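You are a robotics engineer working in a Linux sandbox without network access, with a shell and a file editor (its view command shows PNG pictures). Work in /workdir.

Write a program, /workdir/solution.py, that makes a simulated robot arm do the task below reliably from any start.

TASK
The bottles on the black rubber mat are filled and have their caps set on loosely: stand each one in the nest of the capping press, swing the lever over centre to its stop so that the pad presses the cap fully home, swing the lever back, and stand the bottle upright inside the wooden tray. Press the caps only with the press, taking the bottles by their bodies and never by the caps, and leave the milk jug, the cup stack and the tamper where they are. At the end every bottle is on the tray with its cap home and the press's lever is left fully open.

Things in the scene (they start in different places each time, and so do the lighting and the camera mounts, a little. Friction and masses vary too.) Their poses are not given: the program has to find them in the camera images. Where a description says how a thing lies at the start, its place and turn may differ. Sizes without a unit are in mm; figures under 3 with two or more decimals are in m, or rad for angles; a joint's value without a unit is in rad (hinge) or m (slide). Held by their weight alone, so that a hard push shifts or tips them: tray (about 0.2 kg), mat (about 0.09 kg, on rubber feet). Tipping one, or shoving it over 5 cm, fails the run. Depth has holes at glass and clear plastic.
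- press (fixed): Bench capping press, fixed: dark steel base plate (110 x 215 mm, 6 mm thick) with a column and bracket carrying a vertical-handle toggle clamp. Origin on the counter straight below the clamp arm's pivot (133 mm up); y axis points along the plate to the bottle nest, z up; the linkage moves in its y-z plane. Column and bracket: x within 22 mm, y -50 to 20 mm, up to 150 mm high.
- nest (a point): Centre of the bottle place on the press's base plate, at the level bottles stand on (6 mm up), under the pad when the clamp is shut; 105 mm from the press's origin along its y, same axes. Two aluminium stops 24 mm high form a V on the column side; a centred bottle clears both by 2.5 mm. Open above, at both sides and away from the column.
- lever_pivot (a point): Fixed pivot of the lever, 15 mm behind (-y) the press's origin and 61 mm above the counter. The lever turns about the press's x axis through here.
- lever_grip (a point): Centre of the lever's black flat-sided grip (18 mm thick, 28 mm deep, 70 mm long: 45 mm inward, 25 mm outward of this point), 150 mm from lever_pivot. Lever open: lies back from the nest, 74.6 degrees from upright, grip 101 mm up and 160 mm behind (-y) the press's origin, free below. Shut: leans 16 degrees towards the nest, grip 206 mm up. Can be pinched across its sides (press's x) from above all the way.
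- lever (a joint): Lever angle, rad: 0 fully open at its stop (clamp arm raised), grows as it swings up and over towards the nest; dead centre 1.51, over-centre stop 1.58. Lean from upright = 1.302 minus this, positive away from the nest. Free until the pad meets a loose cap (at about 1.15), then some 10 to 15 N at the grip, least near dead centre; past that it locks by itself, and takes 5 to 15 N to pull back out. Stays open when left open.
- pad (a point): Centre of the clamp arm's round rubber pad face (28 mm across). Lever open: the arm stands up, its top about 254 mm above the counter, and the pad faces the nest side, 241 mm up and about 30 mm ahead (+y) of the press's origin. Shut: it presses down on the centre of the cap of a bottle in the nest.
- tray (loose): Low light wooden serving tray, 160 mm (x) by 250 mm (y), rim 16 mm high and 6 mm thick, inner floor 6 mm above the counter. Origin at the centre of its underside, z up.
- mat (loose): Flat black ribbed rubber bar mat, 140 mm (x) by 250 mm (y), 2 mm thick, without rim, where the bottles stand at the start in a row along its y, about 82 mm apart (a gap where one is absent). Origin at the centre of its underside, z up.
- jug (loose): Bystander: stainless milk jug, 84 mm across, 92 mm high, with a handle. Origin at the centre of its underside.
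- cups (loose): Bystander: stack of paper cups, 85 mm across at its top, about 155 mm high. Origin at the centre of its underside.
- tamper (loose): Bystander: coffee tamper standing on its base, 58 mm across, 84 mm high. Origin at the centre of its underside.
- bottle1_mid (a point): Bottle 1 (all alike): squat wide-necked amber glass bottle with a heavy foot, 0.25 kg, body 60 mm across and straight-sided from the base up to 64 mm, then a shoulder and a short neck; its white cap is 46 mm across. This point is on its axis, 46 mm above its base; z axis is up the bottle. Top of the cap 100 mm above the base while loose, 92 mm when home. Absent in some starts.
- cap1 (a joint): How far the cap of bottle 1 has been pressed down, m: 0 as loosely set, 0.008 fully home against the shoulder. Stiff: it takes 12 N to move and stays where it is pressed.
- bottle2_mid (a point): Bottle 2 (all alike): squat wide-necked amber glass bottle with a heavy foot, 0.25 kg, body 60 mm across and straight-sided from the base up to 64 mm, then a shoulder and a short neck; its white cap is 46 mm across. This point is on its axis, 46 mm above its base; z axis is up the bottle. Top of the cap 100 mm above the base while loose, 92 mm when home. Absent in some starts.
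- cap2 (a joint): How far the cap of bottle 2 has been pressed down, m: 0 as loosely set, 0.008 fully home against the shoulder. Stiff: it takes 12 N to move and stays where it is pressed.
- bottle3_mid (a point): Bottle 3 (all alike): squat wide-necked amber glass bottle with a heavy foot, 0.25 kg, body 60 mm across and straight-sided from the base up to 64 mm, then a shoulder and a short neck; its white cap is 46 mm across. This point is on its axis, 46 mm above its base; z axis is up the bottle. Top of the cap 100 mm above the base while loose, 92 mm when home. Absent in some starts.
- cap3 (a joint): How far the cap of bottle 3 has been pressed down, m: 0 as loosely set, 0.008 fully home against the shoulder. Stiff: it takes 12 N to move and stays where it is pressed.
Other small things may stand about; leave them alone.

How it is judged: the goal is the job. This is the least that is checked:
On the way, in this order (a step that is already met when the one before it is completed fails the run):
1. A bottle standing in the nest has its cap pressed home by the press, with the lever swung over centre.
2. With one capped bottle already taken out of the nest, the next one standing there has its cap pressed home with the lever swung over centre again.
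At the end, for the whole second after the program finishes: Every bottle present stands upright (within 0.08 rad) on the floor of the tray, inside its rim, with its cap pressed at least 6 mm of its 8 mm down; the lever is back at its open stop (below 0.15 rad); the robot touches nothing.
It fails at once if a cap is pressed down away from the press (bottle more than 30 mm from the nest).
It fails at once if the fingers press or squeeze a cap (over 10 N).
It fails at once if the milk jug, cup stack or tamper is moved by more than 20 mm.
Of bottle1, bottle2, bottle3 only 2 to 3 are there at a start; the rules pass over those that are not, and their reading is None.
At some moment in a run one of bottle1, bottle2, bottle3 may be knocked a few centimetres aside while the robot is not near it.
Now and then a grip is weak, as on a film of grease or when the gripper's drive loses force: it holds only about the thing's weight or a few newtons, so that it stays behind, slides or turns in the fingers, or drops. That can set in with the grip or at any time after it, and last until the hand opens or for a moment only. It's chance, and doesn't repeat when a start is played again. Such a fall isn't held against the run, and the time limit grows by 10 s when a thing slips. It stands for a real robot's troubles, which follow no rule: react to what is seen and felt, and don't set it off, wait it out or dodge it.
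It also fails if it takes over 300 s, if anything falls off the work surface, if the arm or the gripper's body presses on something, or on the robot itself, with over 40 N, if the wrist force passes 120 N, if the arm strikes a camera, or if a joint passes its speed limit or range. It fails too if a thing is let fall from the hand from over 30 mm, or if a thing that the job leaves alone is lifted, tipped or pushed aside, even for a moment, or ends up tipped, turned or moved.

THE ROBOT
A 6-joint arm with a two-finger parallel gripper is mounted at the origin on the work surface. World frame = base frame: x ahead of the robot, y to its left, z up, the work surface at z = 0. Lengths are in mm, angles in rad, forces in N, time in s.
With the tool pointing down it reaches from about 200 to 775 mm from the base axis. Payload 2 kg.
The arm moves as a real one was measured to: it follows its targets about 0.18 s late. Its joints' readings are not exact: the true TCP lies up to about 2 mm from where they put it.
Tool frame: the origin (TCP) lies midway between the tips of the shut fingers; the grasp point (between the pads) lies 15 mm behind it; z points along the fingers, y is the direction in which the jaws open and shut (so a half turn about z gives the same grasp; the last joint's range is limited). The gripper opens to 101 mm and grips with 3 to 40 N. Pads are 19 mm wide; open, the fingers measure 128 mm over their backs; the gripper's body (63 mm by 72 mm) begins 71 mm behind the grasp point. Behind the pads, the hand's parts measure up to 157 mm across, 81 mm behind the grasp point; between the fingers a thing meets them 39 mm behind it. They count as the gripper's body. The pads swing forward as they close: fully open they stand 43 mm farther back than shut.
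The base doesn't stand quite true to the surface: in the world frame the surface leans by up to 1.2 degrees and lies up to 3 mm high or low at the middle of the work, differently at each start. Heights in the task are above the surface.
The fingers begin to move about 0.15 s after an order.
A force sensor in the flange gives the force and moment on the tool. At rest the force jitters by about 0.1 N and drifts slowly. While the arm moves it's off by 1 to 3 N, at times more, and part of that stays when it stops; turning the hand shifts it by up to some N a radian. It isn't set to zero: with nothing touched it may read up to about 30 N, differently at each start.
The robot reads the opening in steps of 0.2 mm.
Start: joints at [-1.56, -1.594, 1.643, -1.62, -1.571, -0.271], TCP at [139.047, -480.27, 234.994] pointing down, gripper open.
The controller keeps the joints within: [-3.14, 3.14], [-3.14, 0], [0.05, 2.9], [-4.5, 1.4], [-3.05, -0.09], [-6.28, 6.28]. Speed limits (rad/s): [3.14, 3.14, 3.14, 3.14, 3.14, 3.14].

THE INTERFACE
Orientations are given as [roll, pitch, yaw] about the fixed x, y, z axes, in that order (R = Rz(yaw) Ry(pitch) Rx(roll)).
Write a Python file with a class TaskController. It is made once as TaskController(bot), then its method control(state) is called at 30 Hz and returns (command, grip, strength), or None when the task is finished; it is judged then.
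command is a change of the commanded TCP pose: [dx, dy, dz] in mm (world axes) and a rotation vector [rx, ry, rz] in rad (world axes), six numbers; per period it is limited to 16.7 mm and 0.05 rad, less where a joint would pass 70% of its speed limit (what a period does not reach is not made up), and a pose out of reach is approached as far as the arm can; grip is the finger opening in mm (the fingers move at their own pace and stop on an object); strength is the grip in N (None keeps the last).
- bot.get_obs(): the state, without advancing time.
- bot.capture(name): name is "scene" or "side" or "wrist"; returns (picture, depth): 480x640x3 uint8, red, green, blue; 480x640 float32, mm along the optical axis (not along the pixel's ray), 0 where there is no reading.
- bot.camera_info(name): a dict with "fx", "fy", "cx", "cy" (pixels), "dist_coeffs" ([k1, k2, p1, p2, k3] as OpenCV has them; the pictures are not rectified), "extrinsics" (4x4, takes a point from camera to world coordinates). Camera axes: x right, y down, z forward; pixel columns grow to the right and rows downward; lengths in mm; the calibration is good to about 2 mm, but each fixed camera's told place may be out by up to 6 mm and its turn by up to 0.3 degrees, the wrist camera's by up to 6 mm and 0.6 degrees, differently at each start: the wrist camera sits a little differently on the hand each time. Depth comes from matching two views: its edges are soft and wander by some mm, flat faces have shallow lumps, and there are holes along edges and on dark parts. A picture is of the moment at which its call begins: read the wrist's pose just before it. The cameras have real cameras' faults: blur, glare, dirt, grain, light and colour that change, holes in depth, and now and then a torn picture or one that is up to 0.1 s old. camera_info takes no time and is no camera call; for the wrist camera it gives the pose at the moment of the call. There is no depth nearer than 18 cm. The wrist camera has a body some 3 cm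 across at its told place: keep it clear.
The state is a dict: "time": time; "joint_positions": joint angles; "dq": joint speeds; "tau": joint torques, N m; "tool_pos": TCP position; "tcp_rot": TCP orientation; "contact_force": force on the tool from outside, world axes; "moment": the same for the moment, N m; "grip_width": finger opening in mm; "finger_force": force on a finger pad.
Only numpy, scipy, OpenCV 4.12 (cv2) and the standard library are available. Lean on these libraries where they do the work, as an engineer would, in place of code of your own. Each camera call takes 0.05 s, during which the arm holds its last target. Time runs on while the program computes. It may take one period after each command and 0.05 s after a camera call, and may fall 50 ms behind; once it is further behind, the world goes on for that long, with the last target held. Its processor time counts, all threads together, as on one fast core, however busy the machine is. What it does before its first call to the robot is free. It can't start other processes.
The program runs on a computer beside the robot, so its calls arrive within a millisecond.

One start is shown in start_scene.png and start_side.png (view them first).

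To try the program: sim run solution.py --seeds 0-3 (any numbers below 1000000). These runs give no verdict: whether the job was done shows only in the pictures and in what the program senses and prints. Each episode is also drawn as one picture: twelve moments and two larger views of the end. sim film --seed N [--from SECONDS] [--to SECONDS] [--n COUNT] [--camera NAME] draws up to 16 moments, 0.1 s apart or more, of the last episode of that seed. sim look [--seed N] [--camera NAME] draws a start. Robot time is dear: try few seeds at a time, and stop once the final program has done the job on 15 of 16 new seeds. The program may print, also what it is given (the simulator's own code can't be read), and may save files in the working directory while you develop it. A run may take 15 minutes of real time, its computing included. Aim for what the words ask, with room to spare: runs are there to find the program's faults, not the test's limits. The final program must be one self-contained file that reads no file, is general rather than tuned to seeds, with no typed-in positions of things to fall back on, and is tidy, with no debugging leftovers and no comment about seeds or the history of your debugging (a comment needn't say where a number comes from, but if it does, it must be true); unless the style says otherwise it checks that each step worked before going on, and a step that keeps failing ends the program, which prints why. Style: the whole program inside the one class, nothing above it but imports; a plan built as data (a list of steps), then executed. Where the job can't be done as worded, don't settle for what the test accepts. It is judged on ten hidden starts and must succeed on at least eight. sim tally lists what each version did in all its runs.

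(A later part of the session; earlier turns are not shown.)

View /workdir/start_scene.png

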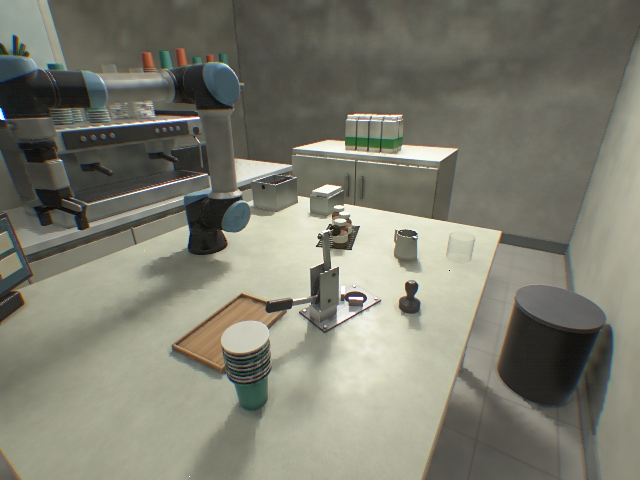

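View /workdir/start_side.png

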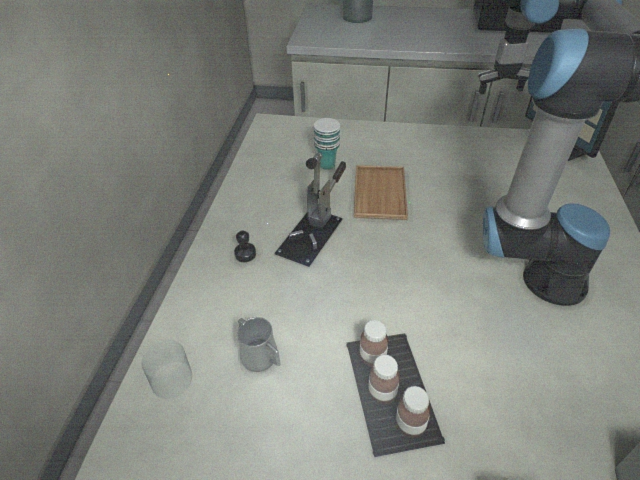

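```bash
cd /workdir; cat > solution.py <<'E'
import itertools
from types import SimpleNamespace

import cv2
import numpy as np
from scipy import ndimage, optimize, sparse
from scipy.sparse import csgraph
from scipy.spatial.transform import Rotation


class TaskController:
    """Caps every bottle in the toggle press and stands it in the tray.

    The job is a list of steps (make_plan) that execute() works through; every step checks its own
    result. Whatever takes time is a generator that yields one command per control period.

    Units are mm, rad, N and s. Positions are in the counter frame: the world frame, levelled to the
    measured work surface. A hand orientation is a heading (the way the fingers point in plan view;
    the wrist camera is on that side) and a tilt from straight down.
    """

    class Failed(Exception):
        """A step did not work; the message says why."""

    RATE = 30
    ATTEMPTS = 4
    TIME_LIMIT = 295

    # Arm: Denavit-Hartenberg rows (d, a, alpha), flange to TCP, and the joint ranges that are used.
    DH = ((162.5, 0, np.pi / 2), (0, -425.0, 0), (0, -392.2, 0),
          (133.3, 0, np.pi / 2), (99.7, 0, -np.pi / 2), (99.6, 0, 0))
    TOOL = np.array([[0, 1, 0, 0], [-1, 0, 0, 0], [0, 0, 1, 233.5], [0, 0, 0, 1]])
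    JOINT_LOW = np.array([-2.5, -3.0, 0.35, -4.3, -2.8, -6.1])
    JOINT_HIGH = np.array([2.5, -0.1, 2.65, 1.2, -0.35, 6.1])
    # Spheres (x, y, z, radius) in the tool frame: four finger parts a side, body, wrist and camera.
    HAND = np.array([(0, s * y, z, r) for y, z, r in ((42, -22, 13), (46, -42, 13), (53, -66, 16), (34, -86, 18))
                     for s in (-1, 1)]
                    + [(0, 0, -z, 36) for z in (118, 145, 175, 205)]
                    + [(0, 0, -245, 42), (0, 0, -290, 45), (50, 8, -190, 25), (97, 16, -173, 30)], float)

    # Bottles are gripped with a tilted hand: from straight above the pads do not get down to the body.
    BOTTLE_RADIUS, CAP_RADIUS, CAP_LOOSE, CAP_HOME = 30, 23, 100, 92
    GRIP_HEIGHT, GRIP_TILT = 45, np.radians(55)
    PAD_BEHIND_TCP = 26       # at a bottle's width
    BOTTLE_OPENING = 82
    BOTTLE_CLOSING = 50       # wider than a cap, so that the fingers can never squeeze one
    STAND_OFF = 90            # back along the fingers, far enough to get depth on the cap
    CARRY_GAP = 9             # bottles travel just clear of what is below, so that a slip leaves them standing

    # Press, in its own frame. Boxes are (x, y, length, width, turn, top).
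    PLATE_HALF_WIDTH, PLATE_BACK, PLATE_FRONT, PLATE_TOP = 55, -60, 155, 6
    NEST = np.array([0, 105, 6])
    PRESS_BOXES = ((0, -15, 54, 76, 0, 155), (0, 4, 32, 60, 0, 256), (0, -120, 20, 140, 0, 122),
                   (26, 79, 34, 8, np.pi / 4, 30), (-26, 79, 34, 8, -np.pi / 4, 30))
    LEVER_PIVOT = np.array([0, -15, 61])
    LEVER_LENGTH, LEVER_LEAN, DEAD_CENTRE, LEVER_STOP = 150, 1.302, 1.51, 1.58

    TRAY_SIZE, TRAY_FLOOR, TRAY_RIM = np.array([160, 250]), 6, 16

    # Extent and cell size of the obstacle map.
    MAP_LOW, MAP_HIGH, MAP_CELL = np.array([0, -750, 0]), np.array([1000, 750, 320]), 5

    def __init__(self, bot):
        self.bot = bot
        self.rays = {name: self.pixel_rays(bot.camera_info(name)) for name in ("wrist", "side", "scene")}
        self.state = bot.get_obs()
        self.target = self.measured_pose()
        self.joints = self.inverse(self.target)
        self.mount = np.linalg.inv(self.target) @ bot.camera_info("wrist")["extrinsics"]
        self.opening, self.strength = 101, 20
        self.counter = np.eye(4)                                    # counter frame to world
        self.camera_fix = {name: np.eye(4) for name in self.rays}   # corrections of the told camera poses
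        self.depth_scale = 1.0
        self.views, self.bottles, self.slots = [], [], []
        self.press = self.tray = self.distances = self.current = None
        self.script = self.execute()

    def control(self, state):
        self.state = state
        command = next(self.script, None)
        return None if command is None else (command, self.opening, self.strength)

    # ------------------------------------------------------------------ plan

    def make_plan(self):
        """Steps as (name, action, how many steps to go back if it fails), for what is known so far."""
        plan = [("survey the counter", self.survey, 0),
                ("locate the press", self.locate_press, 1),
                ("locate the tray", self.locate_tray, 0),
                ("locate the bottles", self.locate_bottles, 0)]
        for number in range(1, len(self.bottles) + 1):
            plan += [(f"stand bottle {number} in the nest", self.load_nest, 0),
                     (f"press cap {number}", self.press_cap, 1),
                     (f"stand bottle {number} in the tray", self.unload_nest, 0)]
        return plan + [("inspect the tray", self.inspect_tray, 0)]

    def execute(self):
        failures, index = {}, 0
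        while index < len(plan := self.make_plan()):
            name, action, back = plan[index]
            try:
                yield from action()
            except self.Failed as reason:
                failures[name] = failures.get(name, 0) + 1
                print(f"{self.state['time']:5.1f} s  {name}: failed, {reason}")
                if failures[name] >= self.ATTEMPTS or self.state["time"] > self.TIME_LIMIT:
                    print(f"Giving up: could not {name} ({reason}).")
                    return
                index -= back
            else:
                print(f"{self.state['time']:5.1f} s  {name}: done")
                index += 1
        print(f"All {len(self.bottles)} bottles are capped and stand in the tray.")

    def require(self, condition, reason):
        if not condition:
            raise self.Failed(reason)

    # ------------------------------------------------------------------ steps: finding things

    def survey(self):
        """Sweeps the wrist camera over the counter, levels the frame and finds the press roughly."""
        self.views = [self.capture("side"), self.capture("scene")]
        for bearing in (-0.75, -0.25, 0.25, 0.75):
            spot = 500 * np.array([np.cos(bearing), np.sin(bearing), 0])
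            self.views.append((yield from self.look_at(spot, bearing, 0.25, 660)))
        self.press = self.rough_press(self.views[2:])
        self.map_obstacles()

    def locate_press(self):
        """Views the base plate from several sides, which fixes the press and calibrates the wrist camera."""
        spot = self.apply(self.press, [0, 50, 30])
        for turn, tilt in ((1.57, 0.3), (0, 0.8), (-1.57, 0.3)):
            self.views.append((yield from self.look_at(spot, self.heading_of(self.press) + turn, tilt, 480)))
        self.calibrate(self.views[2:])

    def locate_tray(self):
        rough, _ = self.find_tray(self.views[2:])
        self.views.append((yield from self.look_at(rough[:3, 3], self.bearing(rough[:3, 3]), 0.3, 480)))
        self.tray, size = self.find_tray(self.views[-1:])
        self.require(np.abs(size - self.TRAY_SIZE).max() < 15, f"the tray seems to measure {size.round()} mm")

    def locate_bottles(self):
        seen = [self.find_caps(view) for view in self.views[2:]]
        self.require(any(seen), "no bottle is in sight")
        spot = np.mean([cap.top for cap in max(seen, key=len)], axis=0)
        view = yield from self.look_at(spot, self.bearing(spot), 0.3, 420)
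        self.views.append(view)
        caps = self.find_caps(view)
        self.require(max(2, *map(len, seen)) <= len(caps) <= 3, f"{len(caps)} caps are in sight")
        self.bottles = [SimpleNamespace(top=cap.top, axis=cap.axis, capped=False, slot=None) for cap in caps]
        self.align_side_camera(self.capture("side"))
        self.map_obstacles()
        self.slots = self.choose_slots()

    # ------------------------------------------------------------------ steps: the work

    def load_nest(self):
        self.watch_bottles()
        if self.current is None:
            waiting = [bottle for bottle in self.bottles if not bottle.capped]
            self.current = min(waiting, key=lambda bottle: self.pick_cost(bottle))
        bottle, nest = self.current, self.apply(self.press, self.NEST)
        if self.offset(bottle, nest) > 5:
            spot = self.apply(self.press, self.NEST + [0, 1.5, 0])
            yield from self.transfer(bottle, spot, entry=self.apply(self.press, self.NEST + [0, 30, 0]))
        self.require(self.offset(bottle, nest) <= 5 and self.upright(bottle),
                     f"the bottle stands {self.offset(bottle, nest):.0f} mm off the nest's centre")

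    def press_cap(self):
        bottle = self.current
        try:
            yield from self.take_lever(0.0)
            self.watch_bottles()
            self.require(self.offset(bottle, self.apply(self.press, self.NEST)) < 10, "the bottle has left the nest")
            yield from self.shut_lever()
            yield from self.open_lever()
        finally:
            pass
        yield from self.release_lever()
        bottle.capped = True

    def unload_nest(self):
        bottle = self.current
        yield from self.put_in_tray(bottle)
        self.current = None

    def put_in_tray(self, bottle):
        self.watch_bottles()
        if bottle.slot is None:
            bottle.slot = self.slots.pop(0)
        yield from self.transfer(bottle, self.apply(self.tray, bottle.slot))
        self.require(self.in_tray(bottle), "the bottle does not stand in the tray")

    def inspect_tray(self):
        yield from self.look_over(self.apply(self.tray, [0, 0, self.CAP_HOME]))
        for bottle in self.bottles:
            if not self.in_tray(bottle):
                yield from self.put_in_tray(bottle)

    # ------------------------------------------------------------------ handling bottles

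    def transfer(self, bottle, spot, entry=None):
        """Picks a bottle up, carries it (through entry, if given), stands it on spot and looks at it."""
        route = yield from self.line_up(bottle, spot, entry)
        try:
            yield from self.pick(bottle, route[0, 3])
            yield from self.carry(bottle, route)
            yield from self.lower(spot[2])
        except self.Failed:
            yield from self.let_go(bottle)
            raise
        yield from self.let_go(bottle)

    def line_up(self, bottle, spot, entry):
        """Plans the carry and brings the open hand in front of the bottle. Returns the route."""
        for _ in range(3):
            planned = np.array([other.top for other in self.bottles])
            route = self.plan_carry(bottle, spot, entry)
            self.opening = self.BOTTLE_OPENING
            ready = self.grip_pose(self.grip_point(bottle), route[0, 3], self.STAND_OFF)
            yield from self.travel(ready, turn_ahead=route[:, 3] - route[0, 3])
            self.watch_bottles()
            if not (yield from self.sight(bottle)):
                yield from self.search(bottle)
            elif np.linalg.norm((planned - [other.top for other in self.bottles])[:, :2], axis=1).max() < 8:
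                return route
        raise self.Failed("the bottles are not where they were seen")

    def pick(self, bottle, heading):
        point = self.grip_point(bottle)
        poses = [self.grip_pose(point, heading, back) for back in np.linspace(self.STAND_OFF - 20, 0, 8)]
        self.require((yield from self.glide(poses, 100, self.force_guard(12))), "the hand met something")
        width = yield from self.set_fingers(self.BOTTLE_CLOSING, 35)
        self.require(abs(width - 2 * self.BOTTLE_RADIUS) < 4, f"the fingers closed to {width:.0f} mm")

    def carry(self, bottle, route):
        """Follows the route (rows of x, y, height of the bottle's base, heading), watching the hold."""
        start = self.pad_centre()
        route = route.copy()
        route[:, :2] += np.outer(np.linspace(1, 0, len(route)), start[:2] - route[0, :2])
        poses = self.grip_pose(route[:, :3] + [0, 0, self.GRIP_HEIGHT], route[:, 3])
        held = self.hold_guard()
        for part, speed in ((poses[:1], 50), (poses, 140)):
            pushed = self.force_guard(15)
            done = yield from self.glide(part, speed, lambda: held() or pushed(), turn=0.7)
            if not done or held(now=True):
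                yield from self.halt()
                yield from self.lower(self.floor_at(self.pad_centre()), careful=True)
                raise self.Failed("the bottle slipped or met something")

    def lower(self, floor, careful=False):
        """Lowers the held bottle until it is felt to stand."""
        touched = self.force_guard(5)
        for gap, speed in ((4, 12 if careful else 30), (-4, 8)):
            pose = self.commanded_pose()
            pose[2, 3] -= max(0, self.pad_centre()[2] - (floor + self.GRIP_HEIGHT + gap))
            if not (yield from self.glide([pose], speed, touched, settle=0)):
                break
        yield from self.halt()

    def let_go(self, bottle):
        """Opens the hand, backs away along the fingers and sees where the bottle stands."""
        yield from self.set_fingers(self.BOTTLE_OPENING, 20)
        pose = self.commanded_pose()
        if np.linalg.norm(self.pad_centre() - self.grip_point(bottle)) > 0:
            bottle.top = self.pad_centre() + [0, 0, self.cap_height(bottle) - self.GRIP_HEIGHT]
        yield from self.glide([pose @ self.shift([0, 0, -self.STAND_OFF])], 150)
        if not (yield from self.sight(bottle)):
            yield from self.search(bottle)

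    def hold_guard(self):
        """A check that tells when the held bottle has moved in the fingers."""
        def slipped(now=False):
            return self.state["grip_width"] < 2 * self.BOTTLE_RADIUS - 4
        return slipped

    def cap_height(self, bottle):
        return self.CAP_HOME if bottle.capped else self.CAP_LOOSE

    def grip_point(self, bottle):
        return bottle.top - bottle.axis * (self.cap_height(bottle) - self.GRIP_HEIGHT)

    def grip_pose(self, point, heading, back=0):
        return self.hand_pose(point, heading, self.GRIP_TILT) @ self.shift([0, 0, self.PAD_BEHIND_TCP - back])

    def pad_centre(self):
        return self.apply(self.commanded_pose(), [0, 0, -self.PAD_BEHIND_TCP])

    @staticmethod
    def offset(bottle, spot):
        return np.linalg.norm(bottle.top[:2] - spot[:2])

    @staticmethod
    def upright(bottle):
        return bottle.axis[2] > 0.999

    def in_tray(self, bottle):
        local = self.apply(np.linalg.inv(self.tray), bottle.top)
        inside = np.all(np.abs(local[:2]) < self.TRAY_SIZE / 2 - self.BOTTLE_RADIUS - 6)
        return inside and self.upright(bottle) and abs(local[2] - self.TRAY_FLOOR - self.CAP_HOME) < 4

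    # ------------------------------------------------------------------ working the lever

    def lever_pose(self, angle, play=(0, 0)):
        """Hand pose that pinches the lever's grip from above; play is (sideways, outward) of its centre."""
        point = self.LEVER_PIVOT + [play[0], 0, 0] + (self.LEVER_LENGTH + play[1]) * self.lever_axes(angle)[1]
        heading = self.heading_of(self.press) - np.pi / 2
        return self.hand_pose(self.apply(self.press, point), heading, 0) @ self.shift([0, 0, 16])

    def lever_axes(self, angle):
        """Rows: sideways, outward and shutting direction at the grip, in the press's frame."""
        lean = self.LEVER_LEAN - angle
        return np.array([[1, 0, 0], [0, -np.sin(lean), np.cos(lean)], [0, np.cos(lean), np.sin(lean)]])

    def take_lever(self, angle):
        self.opening = 50
        pose = self.lever_pose(angle)
        yield from self.travel(pose @ self.shift([0, 0, -80]))
        self.require((yield from self.glide([pose], 100, self.force_guard(12))), "the hand met something")
        self.lever = SimpleNamespace(angle=angle, play=np.zeros(2), tare=self.state["contact_force"].copy())
        self.opening, self.strength = 0, 35
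        for _ in range(36):
            yield from self.lever_step(0)
        self.require(self.holds_lever(), "the fingers missed the lever")

    def holds_lever(self):
        return 15 < self.state["grip_width"] < 22

    def lever_step(self, turn):
        """One period on the lever's arc, yielding to sideways and radial forces. Returns the resistance."""
        lever = self.lever
        to_press = (self.counter @ self.press)[:3, :3].T
        force = self.lever_axes(lever.angle) @ to_press @ (self.state["contact_force"] - lever.tare)
        excess = force[:2] - np.clip(force[:2], -3, 3)
        lever.play = np.clip(lever.play + np.clip(0.15 * excess, -6, 6) / self.RATE, -12, 12)
        lever.angle += turn
        self.log.append((self.state["time"], lever.angle, *force, *lever.play, self.state["grip_width"], self.state["finger_force"]))
        yield self.command(self.solve(self.lever_pose(lever.angle, lever.play)))
        return -force[2]

    def swing(self, goal, speed):
        """Swings the lever smoothly to the goal angle."""
        sweep = goal - self.lever.angle
        count = max(2, int(1.5 * abs(sweep) / speed * self.RATE))
        for turn in sweep * np.diff(0.5 - 0.5 * np.cos(np.linspace(0, np.pi, count + 1))):
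            resistance = yield from self.lever_step(turn)
            self.require(self.holds_lever(), "the lever slipped out of the fingers")
            self.require(abs(resistance) < 45, "the lever jams")

    def seat(self, limit, force):
        """Creeps on towards the limit angle until the lever's stop is felt. Returns whether it was."""
        sense = np.sign(limit - self.lever.angle)
        while sense * (limit - self.lever.angle) > 0 and self.holds_lever():
            if sense * (yield from self.lever_step(sense * 0.06 / self.RATE)) > force:
                return True
        return False

    def shut_lever(self):
        yield from self.swing(1.1, 0.9)
        yield from self.swing(self.DEAD_CENTRE + 0.02, 0.45)
        self.require((yield from self.seat(self.LEVER_STOP + 0.12, 14)), "the over-centre stop was not felt")

    def open_lever(self):
        yield from self.swing(1.2, 0.5)
        yield from self.swing(0.04, 0.9)
        yield from self.seat(-0.06, 6)

    def release_lever(self):
        yield from self.halt()
        yield from self.set_fingers(50, 20)
        yield from self.glide([self.commanded_pose() @ self.shift([0, 0, -80])], 200)

    # ------------------------------------------------------------------ looking

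    @staticmethod
    def camera_matrix(info):
        return np.array([[info["fx"], 0, info["cx"]], [0, info["fy"], info["cy"]], [0, 0, 1]])

    def pixel_rays(self, info):
        pixels = np.dstack(np.meshgrid(np.arange(640.0), np.arange(480.0))).reshape(-1, 1, 2)
        flat = cv2.undistortPoints(pixels, self.camera_matrix(info), np.asarray(info["dist_coeffs"]))
        return np.dstack([flat.reshape(480, 640, 2), np.ones((480, 640))]).astype(np.float32)

    def capture(self, name):
        """A grey picture and its depth points (camera frame), without those smeared along depth edges."""
        info = self.bot.camera_info(name)
        picture, depth = self.bot.capture(name)
        square = np.ones((3, 3), np.uint8)
        spread = cv2.dilate(depth, square) - cv2.erode(np.where(depth > 0, depth, np.float32(1e5)), square)
        keep = (depth > 0) & (depth < 2000) & (spread < 0.03 * depth)
        return SimpleNamespace(name=name, info=info, points=self.rays[name][keep] * depth[keep][:, None],
                               grey=cv2.cvtColor(picture, cv2.COLOR_RGB2GRAY).astype(np.float32), floor=None)

    def camera_pose(self, view):
        return np.linalg.inv(self.counter) @ view.info["extrinsics"] @ self.camera_fix[view.name]

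    def cloud(self, view, levelled=False):
        """The view's points; if levelled, their heights are above the counter as this view shows it."""
        scale = self.depth_scale if view.name == "wrist" else 1.0
        points = self.apply(self.camera_pose(view), view.points * scale)
        if levelled:
            plane, _ = self.counter_plane(points)
            points[:, 2] -= points[:, :2] @ plane[:2] + plane[2]
        return points

    def counter_plane(self, points):
        """Fits z = a x + b y + c to the counter. Returns (a, b, c) and the indices of some points on it."""
        index = np.arange(0, len(points), 37)
        index = index[(np.abs(points[index, 2]) < 30) & (np.hypot(*points[index, :2].T) < 900)]
        self.require(len(index) > 300, "the counter is not in sight")
        design, height = np.c_[points[index, :2], np.ones(len(index))], points[index, 2]
        on = np.ones(len(index), bool)
        for _ in range(10):
            plane = np.linalg.lstsq(design[on], height[on], rcond=None)[0]
            error = np.abs(height - design @ plane)
            on = error < max(0.8, 2 * np.median(error))
        return plane, index[on]

    def project(self, view, points):
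        local = self.apply(np.linalg.inv(self.camera_pose(view)), points)
        pixels, _ = cv2.projectPoints(local.reshape(-1, 3), np.zeros(3), np.zeros(3),
                                      self.camera_matrix(view.info), np.asarray(view.info["dist_coeffs"]))
        return pixels.reshape(*local.shape[:-1], 2).astype(np.float32)

    def look_at(self, spot, heading, tilt, distance):
        """Takes a wrist picture of a spot, from the clear pose nearest to the one asked for."""
        for swing, more in itertools.product((0, 0.3, 0.6, 1), (0, 50, 100)):
            pose = self.hand_pose(np.zeros(3), heading + swing * self.wrap(self.bearing(spot) - heading), tilt)
            camera = pose @ self.mount
            pose[:3, 3] = spot - self.apply(camera, (distance + more) * np.array([0, -0.15, 1]))
            if self.clearance(self.inverse(self.counter @ pose)) > 30:
                yield from self.travel(pose)
                return self.capture("wrist")
        raise self.Failed("there is no clear pose to look from")

    def look_over(self, spot):
        """Looks down on a spot and returns the bottles seen there."""
        return self.update_bottles((yield from self.look_at(spot, self.bearing(spot), 0.3, 400)))

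    def sight(self, bottle):
        """Looks for a bottle from where the hand is. Returns whether it was seen."""
        for _ in range(2):
            if any(seen is bottle for seen in self.update_bottles(self.capture("wrist"))):
                return True
            yield from self.wait(0.15)
        return False

    def search(self, bottle):
        seen = yield from self.look_over(bottle.top)
        self.require(any(other is bottle for other in seen), "the bottle is not seen standing anywhere near")

    def watch_bottles(self):
        """Notices, with the side camera, a bottle that has been moved."""
        self.update_bottles(self.capture("side"), least_move=12)

    def update_bottles(self, view, least_move=0):
        """Matches the caps in a view with the known bottles. Returns the bottles that were seen."""
        caps = self.find_caps(view)
        if not caps:
            return []
        gaps = np.array([[self.offset(bottle, cap.top) for cap in caps] for bottle in self.bottles])
        seen = []
        for row, column in zip(*optimize.linear_sum_assignment(np.minimum(gaps, 120))):
            if least_move <= gaps[row, column] < 120:
                self.bottles[row].top, self.bottles[row].axis = caps[column].top, caps[column].axis
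                seen.append(self.bottles[row])
        return seen

    # ------------------------------------------------------------------ recognising things

    def cells(self, points, size):
        """Map cells of points, for cells of the given size, and which points are on the map."""
        shape = ((self.MAP_HIGH - self.MAP_LOW)[:2] // size).astype(int)
        index = np.floor((points[:, :2] - self.MAP_LOW[:2]) / size).astype(int)
        on = np.all((index >= 0) & (index < shape), axis=1)
        return tuple(index[on].T), on, shape

    def cell_centre(self, index, size):
        return self.MAP_LOW[:2] + (np.asarray(index) + 0.5) * size

    def find_caps(self, view):
        """Flat discs of a cap's size at a cap's height: the centre of the top and the axis of each."""
        points = self.cloud(view, levelled=view.name != "wrist")
        points = points[(points[:, 2] > 82) & (points[:, 2] < 122)]
        index, _, shape = self.cells(points, 2)
        mask = np.zeros(shape, np.uint8)
        mask[index] = 1
        mask = cv2.morphologyEx(mask, cv2.MORPH_CLOSE, np.ones((5, 5), np.uint8))
        labels, count = ndimage.label(cv2.distanceTransform(mask, cv2.DIST_L2, 5) > 8)
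        caps = []
        for label, box in enumerate(ndimage.find_objects(labels), 1):
            core = np.argwhere(labels[box] == label) + [box[0].start, box[1].start]
            if len(core) < 150:
                cap = self.fit_cap(points, self.cell_centre(core.mean(axis=0), 2), view.name == "wrist")
                caps += [cap] if cap else []
        return caps

    def fit_cap(self, points, centre, sharp):
        near = points[np.linalg.norm(points[:, :2] - centre, axis=1) < self.CAP_RADIUS + 9] - [*centre, 0]
        design = np.c_[near[:, :2], np.ones(len(near))]
        inner = np.hypot(near[:, 0], near[:, 1]) < 15
        if inner.sum() < 20:
            return None
        plane = np.linalg.lstsq(design[inner], near[inner, 2], rcond=None)[0]
        error = near[:, 2] - design @ plane
        face = near[np.abs(error) < (2 if sharp else 4), :2].astype(np.float32)
        if error[inner].std() > (1.2 if sharp else 3) or np.hypot(*plane[:2]) > 0.45:
            return None
        outline = cv2.convexHull(face)
        moments = cv2.moments(outline)
        radius = np.sqrt(moments["m00"] / np.pi)
        if abs(radius - self.CAP_RADIUS) > 3.5 or cv2.minEnclosingCircle(outline)[1] > 1.2 * radius:
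            return None
        middle = np.array([moments["m10"], moments["m01"]]) / moments["m00"]
        leans = sharp and np.hypot(*plane[:2]) > 0.07
        axis = np.array([-plane[0], -plane[1], 1]) if leans else np.array([0, 0, 1.0])
        self.caplog.append((radius, cv2.minEnclosingCircle(outline)[1] / radius, error[inner].std(), np.hypot(*plane[:2])))
        return SimpleNamespace(top=np.r_[centre + middle, middle @ plane[:2] + plane[2]],
                               axis=axis / np.linalg.norm(axis))

    def rough_press(self, views):
        """The raised clamp arm is the tallest thing within reach, and the open lever points away from the nest."""
        points = np.vstack([self.cloud(view, levelled=True) for view in views])
        reach = np.hypot(points[:, 0], points[:, 1])
        tall = points[(reach > 250) & (reach < 850) & (points[:, 2] > 215) & (points[:, 2] < 270)]
        self.require(len(tall) > 100, "the press is not in sight")
        centre = np.median(tall[:, :2], axis=0)
        radius = np.linalg.norm(points[:, :2] - centre, axis=1)
        lever = (radius > 70) & (radius < 190) & (np.abs(points[:, 2] - (68 + 0.28 * radius)) < 12)
        direction = np.arctan2(*(points[lever, :2] - centre).T[::-1])
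        votes = np.histogram2d(direction, radius[lever], (120, 12), ((-np.pi, np.pi), (70, 190)))[0] > 2
        best = (np.argmax(ndimage.gaussian_filter1d(votes.sum(axis=1) ** 3.0, 1, mode="wrap")) + 0.5) * np.pi / 60 - np.pi
        error = self.wrap(direction - best)
        heading = self.wrap(best + np.median(error[np.abs(error) < 0.12]) + np.pi / 2)
        return self.flat_pose(*centre, heading) @ self.shift([0, -10, 0])

    def plate_edges(self, view, press, reach):
        """Finds the dark plate's outline in a picture, within reach of where the press pose puts it.

        Returns rows of (camera ray, outward normal in the press's frame, the edge's distance along it, height).
        """
        edges = [((side * self.PLATE_HALF_WIDTH, y), (side, 0)) for side in (-1, 1)
                 for y in np.linspace(self.PLATE_BACK + 25, self.PLATE_FRONT - 25, 16)]
        edges += [((x, self.PLATE_FRONT), (0, 1)) for x in np.linspace(-30, 30, 16)]
        place, normal = np.array(edges).transpose(1, 0, 2)
        camera = self.camera_pose(view)
        eye = self.apply(np.linalg.inv(press), camera[:3, 3])
        height = np.where(np.sum((eye[:2] - place) * normal, axis=1) > 0, 0.0, self.PLATE_TOP)
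        steps = np.arange(-reach, reach + 0.1, 0.25)
        lines = np.c_[place, height][:, None] + steps[:, None] * np.c_[normal, 0 * height][:, None]
        lines = self.apply(press, lines)
        pixels = self.project(view, lines)
        profile = cv2.remap(view.grey, pixels, None, cv2.INTER_LINEAR)
        rise = ndimage.gaussian_filter1d(np.sqrt(profile), 4, axis=1, order=1)
        peak, rows = rise.argmax(axis=1), np.arange(len(place))
        good = np.all((pixels > 5) & (pixels < [635, 310]), axis=(1, 2)) & (rise[rows, peak] > 0.08)
        rays = self.apply(np.linalg.inv(camera), lines[rows, peak])
        return np.c_[rays, normal, np.sum(place * normal, axis=1), height][good]

    def edge_errors(self, view, press, edges):
        camera = np.linalg.inv(press) @ self.camera_pose(view)
        rays = edges[:, :3] @ camera[:3, :3].T
        hits = camera[:2, 3] + rays[:, :2] * ((edges[:, 6] - camera[2, 3]) / rays[:, 2])[:, None]
        return np.sum(hits * edges[:, 3:5], axis=1) - edges[:, 5]

    def calibrate(self, views):
        """Fits wrist camera mount, depth scale, counter plane and press pose to all the views at once."""
        floors = []
        for view in views:
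            index = self.counter_plane(self.cloud(view))[1]
            floors.append(view.points[index[::len(index) // 120]].astype(float))
        prior = np.array([3.5, 3.5, 3.5, 0.006, 0.006, 0.006, 0.005, 0.02, 0.02, 20, 20, 20, 0.1])
        rough = self.press

        def adopt(values):
            values = values * prior
            self.camera_fix["wrist"] = self.shift(values[:3])
            self.camera_fix["wrist"][:3, :3] = Rotation.from_rotvec(values[3:6]).as_matrix()
            self.depth_scale = 1 + values[6]
            self.counter = self.shift([0, 0, values[9]])
            self.counter[:3, :3] = Rotation.from_rotvec([*values[7:9], 0]).as_matrix()
            self.press = rough @ self.flat_pose(*values[10:])

        def errors(values, outlines):
            adopt(values)
            parts = [0.3 * values]
            for view, floor, edges in zip(views, floors, outlines):
                parts.append(0.4 * self.apply(self.camera_pose(view), floor * self.depth_scale)[:, 2])
                parts.append(self.edge_errors(view, self.press, edges))
            return np.concatenate(parts)

        values = np.zeros(len(prior))
        for reach in (22, 10, 5):
            outlines = [self.plate_edges(view, self.press, reach) for view in views]
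            values = optimize.least_squares(errors, values, args=(outlines,), loss="cauchy", f_scale=reach / 5,
                                            max_nfev=25, ftol=1e-5).x
            adopt(values)
        misfit = np.abs(np.concatenate([self.edge_errors(view, self.press, edges)
                                        for view, edges in zip(views, outlines)]))
        self.callog = (values * prior, [(len(e), np.median(np.abs(self.edge_errors(v, self.press, e))).round(2)) for v, e in zip(views, outlines) if len(e)])
        self.require(np.sum(misfit < 2) > 80 and np.median(misfit) < 1.5, "the base plate's outline does not fit")

    def align_side_camera(self, view):
        """Shifts the side camera's told place so that it sees the caps where the wrist camera does."""
        shifts = [min((bottle.top - cap.top for bottle in self.bottles), key=np.linalg.norm)
                  for cap in self.find_caps(view)]
        shifts = [shift for shift in shifts if np.linalg.norm(shift) < 16]
        if shifts:
            move = self.camera_pose(view)[:3, :3].T @ (np.median(shifts, axis=0) * [1, 1, 0])
            self.camera_fix["side"] = self.camera_fix["side"] @ self.shift(move)

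    def find_tray(self, views):
        """The largest low slab other than the press's plate. Returns its pose and size."""
        points = np.vstack([self.cloud(view, levelled=True) for view in views])
        local = self.apply(np.linalg.inv(self.press), points)
        on_plate = ((np.abs(local[:, 0]) < self.PLATE_HALF_WIDTH + 6)
                    & (local[:, 1] > self.PLATE_BACK - 6) & (local[:, 1] < self.PLATE_FRONT + 6))
        points = points[~on_plate & (points[:, 2] > -10)]
        index, on, shape = self.cells(points, 3)
        total, count = np.zeros(shape), np.zeros(shape)
        np.add.at(total, index, points[on, 2])
        np.add.at(count, index, 1)
        height = total / np.maximum(count, 1)
        slab = ndimage.binary_closing((height > 4) & (height < self.TRAY_RIM + 6))
        labels, found = ndimage.label(ndimage.binary_opening(slab, np.ones((7, 7))))
        self.require(found, "the tray is not in sight")
        largest = labels == np.argmax(np.bincount(labels[labels > 0]))
        outline = self.cell_centre(np.argwhere(slab & ndimage.binary_dilation(largest, iterations=3)), 3)
        centre, size, angle = cv2.minAreaRect(outline.astype(np.float32))
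        heading = np.radians(angle) + (np.pi / 2 if size[0] > size[1] else 0)
        return self.flat_pose(*centre, heading), np.sort(size)

    def map_obstacles(self):
        """Builds the field of distances to everything that stands on the counter, bottles excepted."""
        maps = []
        for views in (self.views[2:], self.views[:2]):
            points = np.vstack([self.cloud(view, levelled=True) for view in views])
            if views[0].name != "wrist":    # the fixed cameras see the arm as well
                points = points[(points[:, 2] < 200) & (np.hypot(points[:, 0], points[:, 1]) > 250)]
            index, on, shape = self.cells(points, self.MAP_CELL)
            top = np.full(shape, -np.inf)
            np.maximum.at(top, index, points[on, 2])
            maps.append(top)
        top = np.where(np.isfinite(ndimage.maximum_filter(maps[0], 3)), *maps)
        top = np.where(top > self.TRAY_RIM + 6, top, 0)
        grid = self.cell_centre(np.moveaxis(np.indices(top.shape), 0, -1), self.MAP_CELL)
        top[np.linalg.norm(grid, axis=-1) < 230] = 0
        if self.bottles:
            for cap in itertools.chain(*map(self.find_caps, self.views[2:])):
                top[np.linalg.norm(grid - cap.top[:2], axis=-1) < self.BOTTLE_RADIUS + 15] = 0
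            top[self.outside(grid, self.press, 0, 47, 130, 235) <= 0] = 0
            top[self.outside(grid, self.press, 0, -125, 60, 160) <= 0] = 0
        labels, _ = ndimage.label(top > 0, np.ones((3, 3)))
        top[np.bincount(labels.ravel())[labels] < 10] = 0
        for *box, height in self.PRESS_BOXES:
            inside = self.outside(grid, self.press, *box) <= 0
            top[inside] = np.maximum(top[inside], height)
        self.top = top
        free = np.arange(0, self.MAP_HIGH[2], self.MAP_CELL) >= top[..., None]
        self.distances = ((ndimage.distance_transform_edt(free) - 0.5) * self.MAP_CELL).astype(np.float32)

    def outside(self, points, frame, x, y, length, width, turn=0):
        """Distance in plan view from points to a rectangle given in a frame; 0 inside it."""
        box = frame @ self.flat_pose(x, y, turn)
        local = (points[..., :2] - box[:2, 3]) @ box[:2, :2]
        return np.linalg.norm(np.maximum(np.abs(local) - [length / 2, width / 2], 0), axis=-1)

    def to_plate(self, points):
        return self.outside(points, self.press, 0, (self.PLATE_BACK + self.PLATE_FRONT) / 2,
                            2 * self.PLATE_HALF_WIDTH, self.PLATE_FRONT - self.PLATE_BACK)

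    def to_tray(self, points):
        return self.outside(points, self.tray, 0, 0, *self.TRAY_SIZE)

    def floor_at(self, point):
        """The level on which a bottle would stand there."""
        return self.TRAY_FLOOR if self.to_tray(point) == 0 else self.PLATE_TOP if self.to_plate(point) == 0 else 0

    # ------------------------------------------------------------------ planning motion

    def gap(self, centres, bottles):
        """Distance from points to the nearest mapped obstacle or bottle (given by the tops of their caps)."""
        gap = np.full(centres.shape[:-1], 500.0)
        if self.distances is not None:
            index = (centres - self.MAP_LOW) / self.MAP_CELL - [0.5, 0.5, 0]
            gap = ndimage.map_coordinates(self.distances, np.moveaxis(index, -1, 0), order=1, mode="nearest")
            gap = gap + np.maximum(centres[..., 2] - self.MAP_HIGH[2], 0)
        for top in bottles:
            radial = np.hypot(centres[..., 0] - top[0], centres[..., 1] - top[1])
            for radius, height in ((self.BOTTLE_RADIUS, top[2] - 20), (self.CAP_RADIUS, top[2])):
                gap = np.minimum(gap, np.hypot(np.maximum(radial - radius, 0), np.maximum(centres[..., 2] - height, 0)))
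        return gap

    def clearance(self, joints, bottles=None):
        """Least room between the robot and its surroundings or itself; -1 if the joints are out of range."""
        valid = np.all((joints > self.JOINT_LOW) & (joints < self.JOINT_HIGH), axis=-1)
        links = self.links(np.nan_to_num(joints))
        shoulder, elbow, wrist1, wrist2, wrist3 = (link[..., :3, 3] for link in links[:5])
        tcp = links[5] @ self.TOOL
        hand = self.HAND[:, :3] @ np.swapaxes(tcp[..., :3, :3], -1, -2) + tcp[..., None, :3, 3]
        arm = np.stack([wrist3, wrist2, wrist1, 0.7 * wrist1 + 0.3 * elbow], axis=-2)
        world = np.concatenate([hand, arm], axis=-2)
        radii = np.r_[self.HAND[:, 3], 60, 60, 60, 50]
        centres = self.apply(np.linalg.inv(self.counter), world)
        bottles = [bottle.top for bottle in self.bottles] if bottles is None else bottles
        room = (np.minimum(self.gap(centres, bottles), centres[..., 2] + 20) - radii).min(axis=-1)
        aside = 138 * links[0][..., :3, 2]
        for start, end, radius, parts in ((0 * shoulder, 1.3 * shoulder, 80, slice(8, -1)),
                                          (shoulder + aside, elbow + aside, 62, slice(8, -2)),
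                                          (elbow, wrist1, 45, [9, 11, 14, 15])):
            along, reach = (end - start)[..., None, :], world[..., parts, :] - start[..., None, :]
            share = np.clip(np.sum(reach * along, axis=-1) / np.sum(along ** 2, axis=-1), 0, 1)
            apart = np.linalg.norm(reach - share[..., None] * along, axis=-1) - radius - radii[parts]
            room = np.minimum(room, apart.min(axis=-1))
        return np.where(valid, room, -1.0)

    def grip_clearance(self, point, headings, others):
        """Room for the hand at each heading, while it grips at a point and on its way there."""
        return np.min([self.clearance(self.inverse(self.counter @ self.grip_pose(point, headings, back)), others)
                       for back in (0, self.STAND_OFF / 2, self.STAND_OFF)], axis=0)

    @staticmethod
    def crowding(room):
        """Cost of having little room: 0 with plenty, infinite with none."""
        return np.where(room > 2, (np.maximum(35 - room, 0) / 10) ** 2 + 20 / np.clip(room, 2, 35) - 20 / 35, np.inf)

    def others(self, bottle):
        return [other.top for other in self.bottles if other is not bottle]

    def pick_cost(self, bottle):
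        room = self.grip_clearance(self.grip_point(bottle), np.linspace(-np.pi, np.pi, 24), self.others(bottle))
        return 100 * self.crowding(room.max()) + self.offset(bottle, self.apply(self.press, self.NEST))

    def choose_slots(self):
        """The zigzag of places in the tray, in filling order, that leaves the hand the most room."""
        headings = np.linspace(-np.pi, np.pi, 24)
        along = (-70, 0, 70) if len(self.bottles) == 3 else (-55, 55)

        def cost(slots):
            tops, total = [], 0
            for slot in slots:
                for spot in (self.apply(self.press, self.NEST), self.apply(self.tray, slot)):
                    room = self.grip_clearance(spot + [0, 0, self.GRIP_HEIGHT], headings, tops)
                    total += self.crowding(np.sort(room)[-3:].mean())
                tops.append(spot + [0, 0, self.CAP_HOME])
            return total

        return min(([np.array([side * 24 * (-1) ** k, way * y, self.TRAY_FLOOR]) for k, y in enumerate(along)]
                    for side in (-1, 1) for way in (-1, 1)), key=cost)

    def carry_height(self, places):
        reach = self.BOTTLE_RADIUS + 25
        below = np.where(self.to_plate(places) < reach, self.PLATE_TOP + 3, 3)
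        return np.where(self.to_tray(places) < reach, self.TRAY_RIM, below) + self.CARRY_GAP

    def plan_carry(self, bottle, spot, entry):
        """Shortest roomy route for hand and bottle over a grid of places and headings, both ends' headings free.

        Returns rows of (x, y, height of the bottle's base, heading).
        """
        step, turns = 16, 24
        others, point = self.others(bottle), self.grip_point(bottle)
        lead_in = [point[:2]]
        if self.offset(bottle, self.apply(self.press, self.NEST)) < 15:     # leave the V by its open side
            lead_in.append(point[:2] + 30 * self.press[:2, 1])
        lead_out = [spot[:2]] if entry is None else [entry[:2], spot[:2]]
        ends = np.array([lead_in[-1], lead_out[0]])
        low = np.floor((ends.min(axis=0) - [260, 120] - ends[0]) / step).astype(int)
        high = np.ceil((ends.max(axis=0) + 120 - ends[0]) / step).astype(int)
        places = ends[0] + step * (np.moveaxis(np.indices(high - low + 1), 0, -1) + low)
        headings = np.arange(turns) * 2 * np.pi / turns
        held = np.dstack([places, self.carry_height(places) + self.GRIP_HEIGHT])
        room = self.clearance(self.inverse(self.counter @ self.grip_pose(held[:, :, None], headings)), others)
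        bottle_room = self.gap(held * [1, 1, 0] + [0, 0, 15], others) - self.BOTTLE_RADIUS
        at_ends = np.linalg.norm(places[:, :, None] - ends, axis=-1).min(axis=-1) < 0.75 * step
        bottle_room = np.where(at_ends, np.maximum(bottle_room, 5), bottle_room)
        over_tray = self.to_tray(places) < self.BOTTLE_RADIUS + 25
        weight = 1 + self.crowding(np.minimum(room, bottle_room[..., None])) + over_tray[..., None]

        node = np.arange(weight.size).reshape(weight.shape)
        padded = np.pad(node, ((1, 1), (1, 1), (0, 0)), mode="edge")
        weight, first, last = weight.ravel(), node[tuple(-low)], node[tuple(np.round((ends[1] - ends[0]) / step).astype(int) - low)]
        sources, sinks, costs = [], [], []
        for dx, dy, dh in list(itertools.product((-1, 0, 1), repeat=3))[:13]:
            neighbour = np.roll(padded[1 + dx:len(padded) - 1 + dx, 1 + dy:padded.shape[1] - 1 + dy], dh, axis=2).ravel()
            sources.append(node.ravel())
            sinks.append(neighbour)
            costs.append(np.linalg.norm([dx * step, dy * step, dh * 40]) * (weight + weight[neighbour]) / 2)
        sources.append(np.full(turns, node.size))
        sinks.append(first)
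        costs.append(1e4 + 100 * self.crowding(self.grip_clearance(point, headings, others)))
        sources, sinks, costs = map(np.concatenate, (sources, sinks, costs))
        usable = np.isfinite(costs)
        graph = sparse.csr_matrix((costs[usable], (sources[usable], sinks[usable])), shape=(node.size + 1,) * 2)
        total, before = csgraph.dijkstra(graph, directed=False, indices=node.size, return_predecessors=True)
        total = total[last] + 100 * self.crowding(self.grip_clearance(spot + [0, 0, self.GRIP_HEIGHT], headings, others))
        self.require(np.isfinite(total.min()), "there is no clear way to carry the bottle")
        chain = [last[np.argmin(total)]]
        while before[chain[-1]] != node.size:
            chain.append(before[chain[-1]])

        rows, columns, turn = np.unravel_index(chain[::-1], node.shape)
        route = np.c_[places[rows, columns], np.unwrap(headings[turn])]
        route = np.vstack([[*lead_in[0], route[0, 2]], route, *[[*place, route[-1, 2]] for place in lead_out]])
        route = ndimage.zoom(route, (4, 1), order=1, mode="nearest")
        route = ndimage.gaussian_filter1d(np.pad(route, ((12, 12), (0, 0)), mode="edge"), 3, axis=0, mode="nearest")
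        height = ndimage.maximum_filter1d(self.carry_height(route).astype(float), 9)
        return np.c_[route[:, :2], ndimage.uniform_filter1d(height, 9), route[:, 2]]

    # ------------------------------------------------------------------ moving

    def travel(self, pose, turn_ahead=(0,)):
        """Moves the empty hand to a pose by the quickest clear way, raising the arm as needed.

        The last joint is wound so that it has room for the changes of heading that are to follow.
        """
        goal = self.solve(pose)
        options = goal[5] + 2 * np.pi * np.array([0, -1, 1])
        goal[5] = min(options, key=lambda q: abs(q - self.joints[5])
                      + 100 * max(np.abs(q - np.asarray(turn_ahead)).max() - 4.3, 0))
        wanted = min(25, self.clearance(np.array([self.joints, goal])).min() - 4)
        rise = np.array([0, -1, 0, 1, 0, 0])
        for up, down in sorted(itertools.product((0, 0.12, 0.25, 0.45, 0.7), repeat=2), key=sum):
            corners = np.array([self.joints, self.joints + up * rise, goal + down * rise, goal])
            samples = self.timed(ndimage.zoom(corners, (15, 1), order=1, mode="nearest"), 420, 1.35)
            if self.clearance(samples).min() > max(wanted, 0):
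                if not (yield from self.follow(samples, self.force_guard(35), 0.4)):
                    raise self.Failed("the arm met something")
                return
        raise self.Failed("there is no clear way for the arm")

    def glide(self, poses, speed, guard=None, turn=1.0, settle=0.35):
        """Moves through closely spaced poses. Returns False if the guard stopped it."""
        path = np.unwrap(np.vstack([self.joints, self.solve(np.array(poses))]), axis=0)
        self.require(np.abs(path[:, 5]).max() < self.JOINT_HIGH[5], "the last joint would leave its range")
        return (yield from self.follow(self.timed(path, speed, turn), guard, settle))

    def timed(self, path, speed, turn):
        """Samples a joint path once a period, within a TCP speed and a turning rate, with soft starts and stops."""
        poses = self.forward(path)
        turns = Rotation.from_matrix(poses[1:, :3, :3] @ np.swapaxes(poses[:-1, :3, :3], 1, 2)).magnitude()
        spans = np.max([np.linalg.norm(np.diff(poses[:, :3, 3], axis=0), axis=1) / speed, turns / turn,
                        np.abs(np.diff(path, axis=0)).max(axis=1) / (1.2 * turn)], axis=0)
        times = np.r_[0, np.cumsum(spans + 1e-9)]
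        ramp = 2 if speed < 40 else 4 if speed < 250 else 6
        ticks = np.arange(-ramp, np.ceil(times[-1] * self.RATE) + ramp + 1) / self.RATE
        samples = np.column_stack([np.interp(ticks, times, joint) for joint in path.T])
        window = np.hanning(2 * ramp + 3)[1:-1]
        return ndimage.convolve1d(samples, window / window.sum(), axis=0, mode="nearest")

    def follow(self, samples, guard, settle):
        for joints in [*samples, *[samples[-1]] * round(settle * self.RATE)]:
            if guard and guard():
                yield from self.halt()
                return False
            yield self.command(joints)
        return True

    def halt(self):
        """Stops where the hand is now: the target, which runs ahead of the arm, is taken back to it."""
        here = self.inverse(self.measured_pose())
        here[5] = self.joints[5] + self.wrap(here[5] - self.joints[5])
        count = 1 + int(max(np.abs(here - self.joints).sum() / 0.04,
                            np.linalg.norm(self.forward(here)[:3, 3] - self.target[:3, 3]) / 14))
        for joints in np.linspace(self.joints, here, count + 1)[1:]:
            yield self.command(joints)
        yield from self.wait(0.1)

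    def command(self, joints):
        pose = self.forward(joints)
        change = np.r_[pose[:3, 3] - self.target[:3, 3],
                       Rotation.from_matrix(pose[:3, :3] @ self.target[:3, :3].T).as_rotvec()]
        self.joints, self.target = joints, pose
        return change

    def wait(self, seconds):
        for _ in range(round(seconds * self.RATE)):
            yield np.zeros(6)

    def set_fingers(self, opening, strength):
        """Orders an opening and returns the width at which the fingers come to rest."""
        self.opening, self.strength = opening, strength
        yield from self.wait(0.3)
        for _ in range(20):
            width = self.state["grip_width"]
            yield from self.wait(0.13)
            if abs(self.state["grip_width"] - width) < 0.3:
                break
        return self.state["grip_width"]

    def force_guard(self, limit):
        """A check that tells when the force on the tool has changed by more than the limit."""
        def felt():
            return self.measured_pose()[:3, :3].T @ self.state["contact_force"]
        tare = felt()
        return lambda: np.linalg.norm(felt() - tare) > limit

    # ------------------------------------------------------------------ geometry

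    def links(self, joints):
        """World poses of the six links."""
        pose, poses = np.diag([-1.0, -1, 1, 1]), []
        for angle, (d, a, alpha) in zip(np.moveaxis(joints, -1, 0), self.DH):
            twist = self.shift([a, 0, d])
            twist[1:3, 1:3] = [[np.cos(alpha), -np.sin(alpha)], [np.sin(alpha), np.cos(alpha)]]
            pose = pose @ self.flat_pose(0, 0, angle) @ twist
            poses.append(pose)
        return poses

    def forward(self, joints):
        return self.links(joints)[5] @ self.TOOL

    def inverse(self, poses):
        """Joint angles for world TCP poses, elbow up; NaN where out of reach."""
        (d1, _, _), (_, a2, _), (_, a3, _), (d4, _, _), (d5, _, _), (d6, _, _) = self.DH
        x, y, z, flange = np.moveaxis((poses @ np.linalg.inv(self.TOOL))[..., :3, :], -1, 0)
        wrist = flange - d6 * z
        with np.errstate(invalid="ignore"):
            q1 = np.arctan2(wrist[..., 1], wrist[..., 0]) - np.arcsin(d4 / np.hypot(wrist[..., 0], wrist[..., 1]))

            def ahead(v):
                return v[..., 0] * np.cos(q1) + v[..., 1] * np.sin(q1)

            def aside(v):
                return v[..., 1] * np.cos(q1) - v[..., 0] * np.sin(q1)

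            q5, q6 = -np.arccos(aside(z)), np.arctan2(aside(y), -aside(x))
            axis5 = -(np.sin(q6)[..., None] * x + np.cos(q6)[..., None] * y)
            u, v = ahead(wrist - d5 * axis5), d1 - (wrist - d5 * axis5)[..., 2]
            q3 = np.arccos((u * u + v * v - a2 * a2 - a3 * a3) / (2 * a2 * a3))
            q2 = np.arctan2(v, u) - np.arctan2(-a3 * np.sin(q3), -a2 - a3 * np.cos(q3))
            q4 = self.wrap(np.arctan2(-ahead(axis5), -axis5[..., 2]) - q2 - q3 + np.pi / 2) - np.pi / 2
        return np.stack([q1, q2, q3, q4, q5, q6], axis=-1)

    def solve(self, poses):
        """Joint angles for poses in the counter frame, the last joint wound as near as can be to its present angle."""
        joints = self.inverse(self.counter @ poses)
        self.require(np.isfinite(joints).all(), "a pose is out of reach")
        joints[..., 5] = self.joints[5] + self.wrap(joints[..., 5] - self.joints[5])
        return joints

    def measured_pose(self):
        pose = self.shift(self.state["tool_pos"])
        pose[:3, :3] = Rotation.from_euler("xyz", self.state["tcp_rot"]).as_matrix()
        return pose

    def commanded_pose(self):
        return np.linalg.inv(self.counter) @ self.target

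    def hand_pose(self, point, heading, tilt):
        lean = np.eye(4)
        lean[:3, :3] = Rotation.from_euler("xy", [np.pi, -tilt]).as_matrix()
        return self.shift(point) @ self.flat_pose(0, 0, heading) @ lean

    @staticmethod
    def shift(vector):
        vector = np.asarray(vector, float)
        pose = np.tile(np.eye(4), (*vector.shape[:-1], 1, 1))
        pose[..., :3, 3] = vector
        return pose

    @staticmethod
    def flat_pose(x, y, heading):
        pose = np.tile(np.eye(4), (*np.shape(heading), 1, 1))
        pose[..., 0, 0] = pose[..., 1, 1] = np.cos(heading)
        pose[..., 1, 0], pose[..., 0, 1] = np.sin(heading), -np.sin(heading)
        pose[..., :2, 3] = x, y
        return pose

    @staticmethod
    def apply(pose, points):
        return np.asarray(points) @ pose[:3, :3].T + pose[:3, 3]

    @staticmethod
    def heading_of(pose):
        return np.arctan2(pose[1, 0], pose[0, 0])

    @staticmethod
    def bearing(point):
        return np.arctan2(point[1], point[0])

    @staticmethod
    def wrap(angle):
        return (angle + np.pi) % (2 * np.pi) - np.pi
E
cat > off.py <<'E'
import pickle,sys,time,cv2,numpy as np
from types import SimpleNamespace
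from solution import TaskController as TC
np.set_printoptions(precision=3,suppress=True,linewidth=170)
class Bot:
    def __init__(s,D): s.D=D; s.r=None
    def get_obs(s): return [r for r in s.D if r['n']=='wrist'][0]['st']
    def camera_info(s,n): return s.r['ci'] if s.r else [r for r in s.D if r['n']==n][0]['ci']
    def capture(s,n): return s.r['im'],s.r['d']
def load(f):
    D=pickle.load(open(f,'rb'));b=Bot(D);c=TC(b);c.caplog=[];V=[]
    for r in D: b.r=r;V.append(c.capture(r['n']))
    return c,V,D
if __name__=='__main__':
  out=[];out2=[]
  for k in (1,2,3,4):
    c,V,D=load(f'd/{k}.pkl');V=V[:2]+V[2:6]+[v for i,v in enumerate(V[6:]) if i==0 or not np.allclose(v.info['extrinsics'],V[5+i].info['extrinsics'],atol=1)]
    c.views=V
    t=time.process_time();c.press=r=c.rough_press(V[2:6]);t1=time.process_time()
    try:c.calibrate(V[2:])
    except Exception as e: print(e)
    print('---',k,t1-t,time.process_time()-t1,'\n',c.callog[0],[(a,float(b)) for a,b in c.callog[1]],c.press[:2,3],c.heading_of(c.press))
    for v in V:
        c.caplog=[];cs=c.find_caps(v);print(v.name,*[f'{x.top.round(1)}{np.round(l,2)}' for x,l in zip(cs,c.caplog)])
    c.tray,sz=c.find_tray(V[2:]);print('tray',c.tray[:2,3],sz)
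    c.bottles=[SimpleNamespace(top=x.top,axis=x.axis,capped=False,slot=None) for x in max([c.find_caps(v) for v in V[2:]],key=len)]
    t=time.process_time();c.map_obstacles();t1=time.process_time();sl=c.choose_slots();print('map',t1-t,time.process_time()-t1,np.array(sl).ravel())
    im=cv2.resize(cv2.applyColorMap(np.clip(c.top,0,255).astype(np.uint8),cv2.COLORMAP_TURBO),None,fx=3,fy=3,interpolation=0)
    px=lambda p:(int((p[1]+750)*.6),int(p[0]*.6))
    cv2.polylines(im,[np.array([px(c.apply(c.tray,[a*80,b*125,0])) for a,b in((1,1),(1,-1),(-1,-1),(-1,1))])],True,(0,200,255))
    for b in c.bottles: cv2.circle(im,px(b.top),18,(255,255,255))
    def draw(rt,col):
        for p in rt[::6]: cv2.line(im,px(p),px(p[:2]-60*np.array([np.cos(p[3]),np.sin(p[3])])),col);cv2.circle(im,px(p),2,col)
        print('  minroom',c.clearance(c.inverse(c.counter@c.grip_pose(rt[:,:3]+[0,0,45],rt[:,3])),c.others(b)).min(),np.degrees(rt[[0,-1],3]))
    nest=c.apply(c.press,c.NEST)
    for s,col in zip(sl,((0,255,0),(255,255,0),(255,0,255))):
        b=min([b for b in c.bottles if not b.capped],key=c.pick_cost)
        t=time.process_time();draw(c.plan_carry(b,nest,c.apply(c.press,c.NEST+[0,30,0])),col);print(time.process_time()-t)
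        b.top=nest+[0,0,92];b.capped=True;draw(c.plan_carry(b,c.apply(c.tray,s),None),col);b.top=c.apply(c.tray,s)+[0,0,92]
    out.append(im)
    row=[]
    for z,v in ((6,V[6]),(30,V[6])):
        x,y=np.meshgrid(np.arange(-70,70,.3),np.arange(170,-80,-.3));o=cv2.remap(v.grey,c.project(v,c.apply(c.press,np.dstack([x,y,x*0+z]))),None,1)
        o=cv2.cvtColor((np.sqrt(o/o.max())*255).astype(np.uint8),8);cv2.circle(o,(233,int(65/.3)),int(32.5/.3),(0,0,255));cv2.rectangle(o,(50,50),(int(125/.3),int(230/.3)),(0,255,0));row.append(o)
    out2+=row
  cv2.imwrite('m.png',np.vstack([np.hstack(out[:2]),np.hstack(out[2:])]));cv2.imwrite('m1.png',np.hstack(out2[:4]))
E
OMP_NUM_THREADS=1 python3 off.py
```

```text
--- 1 0.29685140100000007 0.4605477809999998 
 [ 0.452  1.865 -3.617  0.004  0.003  0.004  0.007  0.006 -0.017 -6.038  5.327 -6.31  -0.02 ] [(20, 0.57), (48, 0.45), (48, 0.73), (43, 0.73), (48, 0.29), (40, 0.58), (32, 0.4), (48, 0.24), (48, 1.0)] [572.819 -33.413] -0.028558882182619736
scene
side [ 468.5 -244.2   97.7][19.77  1.12  2.69  0.25]
wrist [ 396.5 -387.7  102. ][22.49  1.05  1.    0.01] [ 428.7 -314.5  101.9][21.71  1.05  0.99  0.01] [ 471.4 -249.3  102.3][21.18  1.09  1.    0.02]
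wrist [ 398.3 -386.   101.6][20.    1.11  1.    0.04] [ 429.2 -311.1  101.6][20.28  1.09  1.04  0.04] [ 473.8 -246.1  102.1][21.21  1.09  1.04  0.03]
wrist [ 470.2 -246.5  102.3][20.59  1.11  0.96  0.03]
wrist
wrist
wrist [ 429.6 -313.9  101.7][22.12  1.1   0.71  0.04] [ 473.8 -247.9  102.4][21.49  1.09  0.8   0.02]
wrist
wrist
wrist
tray [487.5 355.5] [168. 258.]
map 1.4483097679999997 0.15381124600000007 [-24  70   6  24   0   6 -24 -70   6]
  minroom 17.127735137939453 [ 60. -15.]
0.8580885239999994
  minroom 17.127735137939453 [345. 465.]
  minroom 17.127735137939453 [ 60. -15.]
0.6144617759999997
  minroom 13.45964856084192 [345. 435.]
  minroom 17.127735137939453 [300. 345.]
0.4845399059999993
Traceback (most recent call last):
  File "/workdir/off.py", line 39, in <module>
    b.top=nest+[0,0,92];b.capped=True;draw(c.plan_carry(b,c.apply(c.tray,s),None),col);b.top=c.apply(c.tray,s)+[0,0,92]
                                           ~~~~~~~~~~~~^^^^^^^^^^^^^^^^^^^^^^^^^^
  File "/workdir/solution.py", line 798, in plan_carry
    self.require(np.isfinite(total.min()), "there is no clear way to carry the bottle")
    ~~~~~~~~~~~~^^^^^^^^^^^^^^^^^^^^^^^^^^^^^^^^^^^^^^^^^^^^^^^^^^^^^^^^^^^^^^^^^^^^^^^
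  File "/workdir/solution.py", line 117, in require
    raise self.Failed(reason)
solution.TaskController.Failed: there is no clear way to carry the bottle
```

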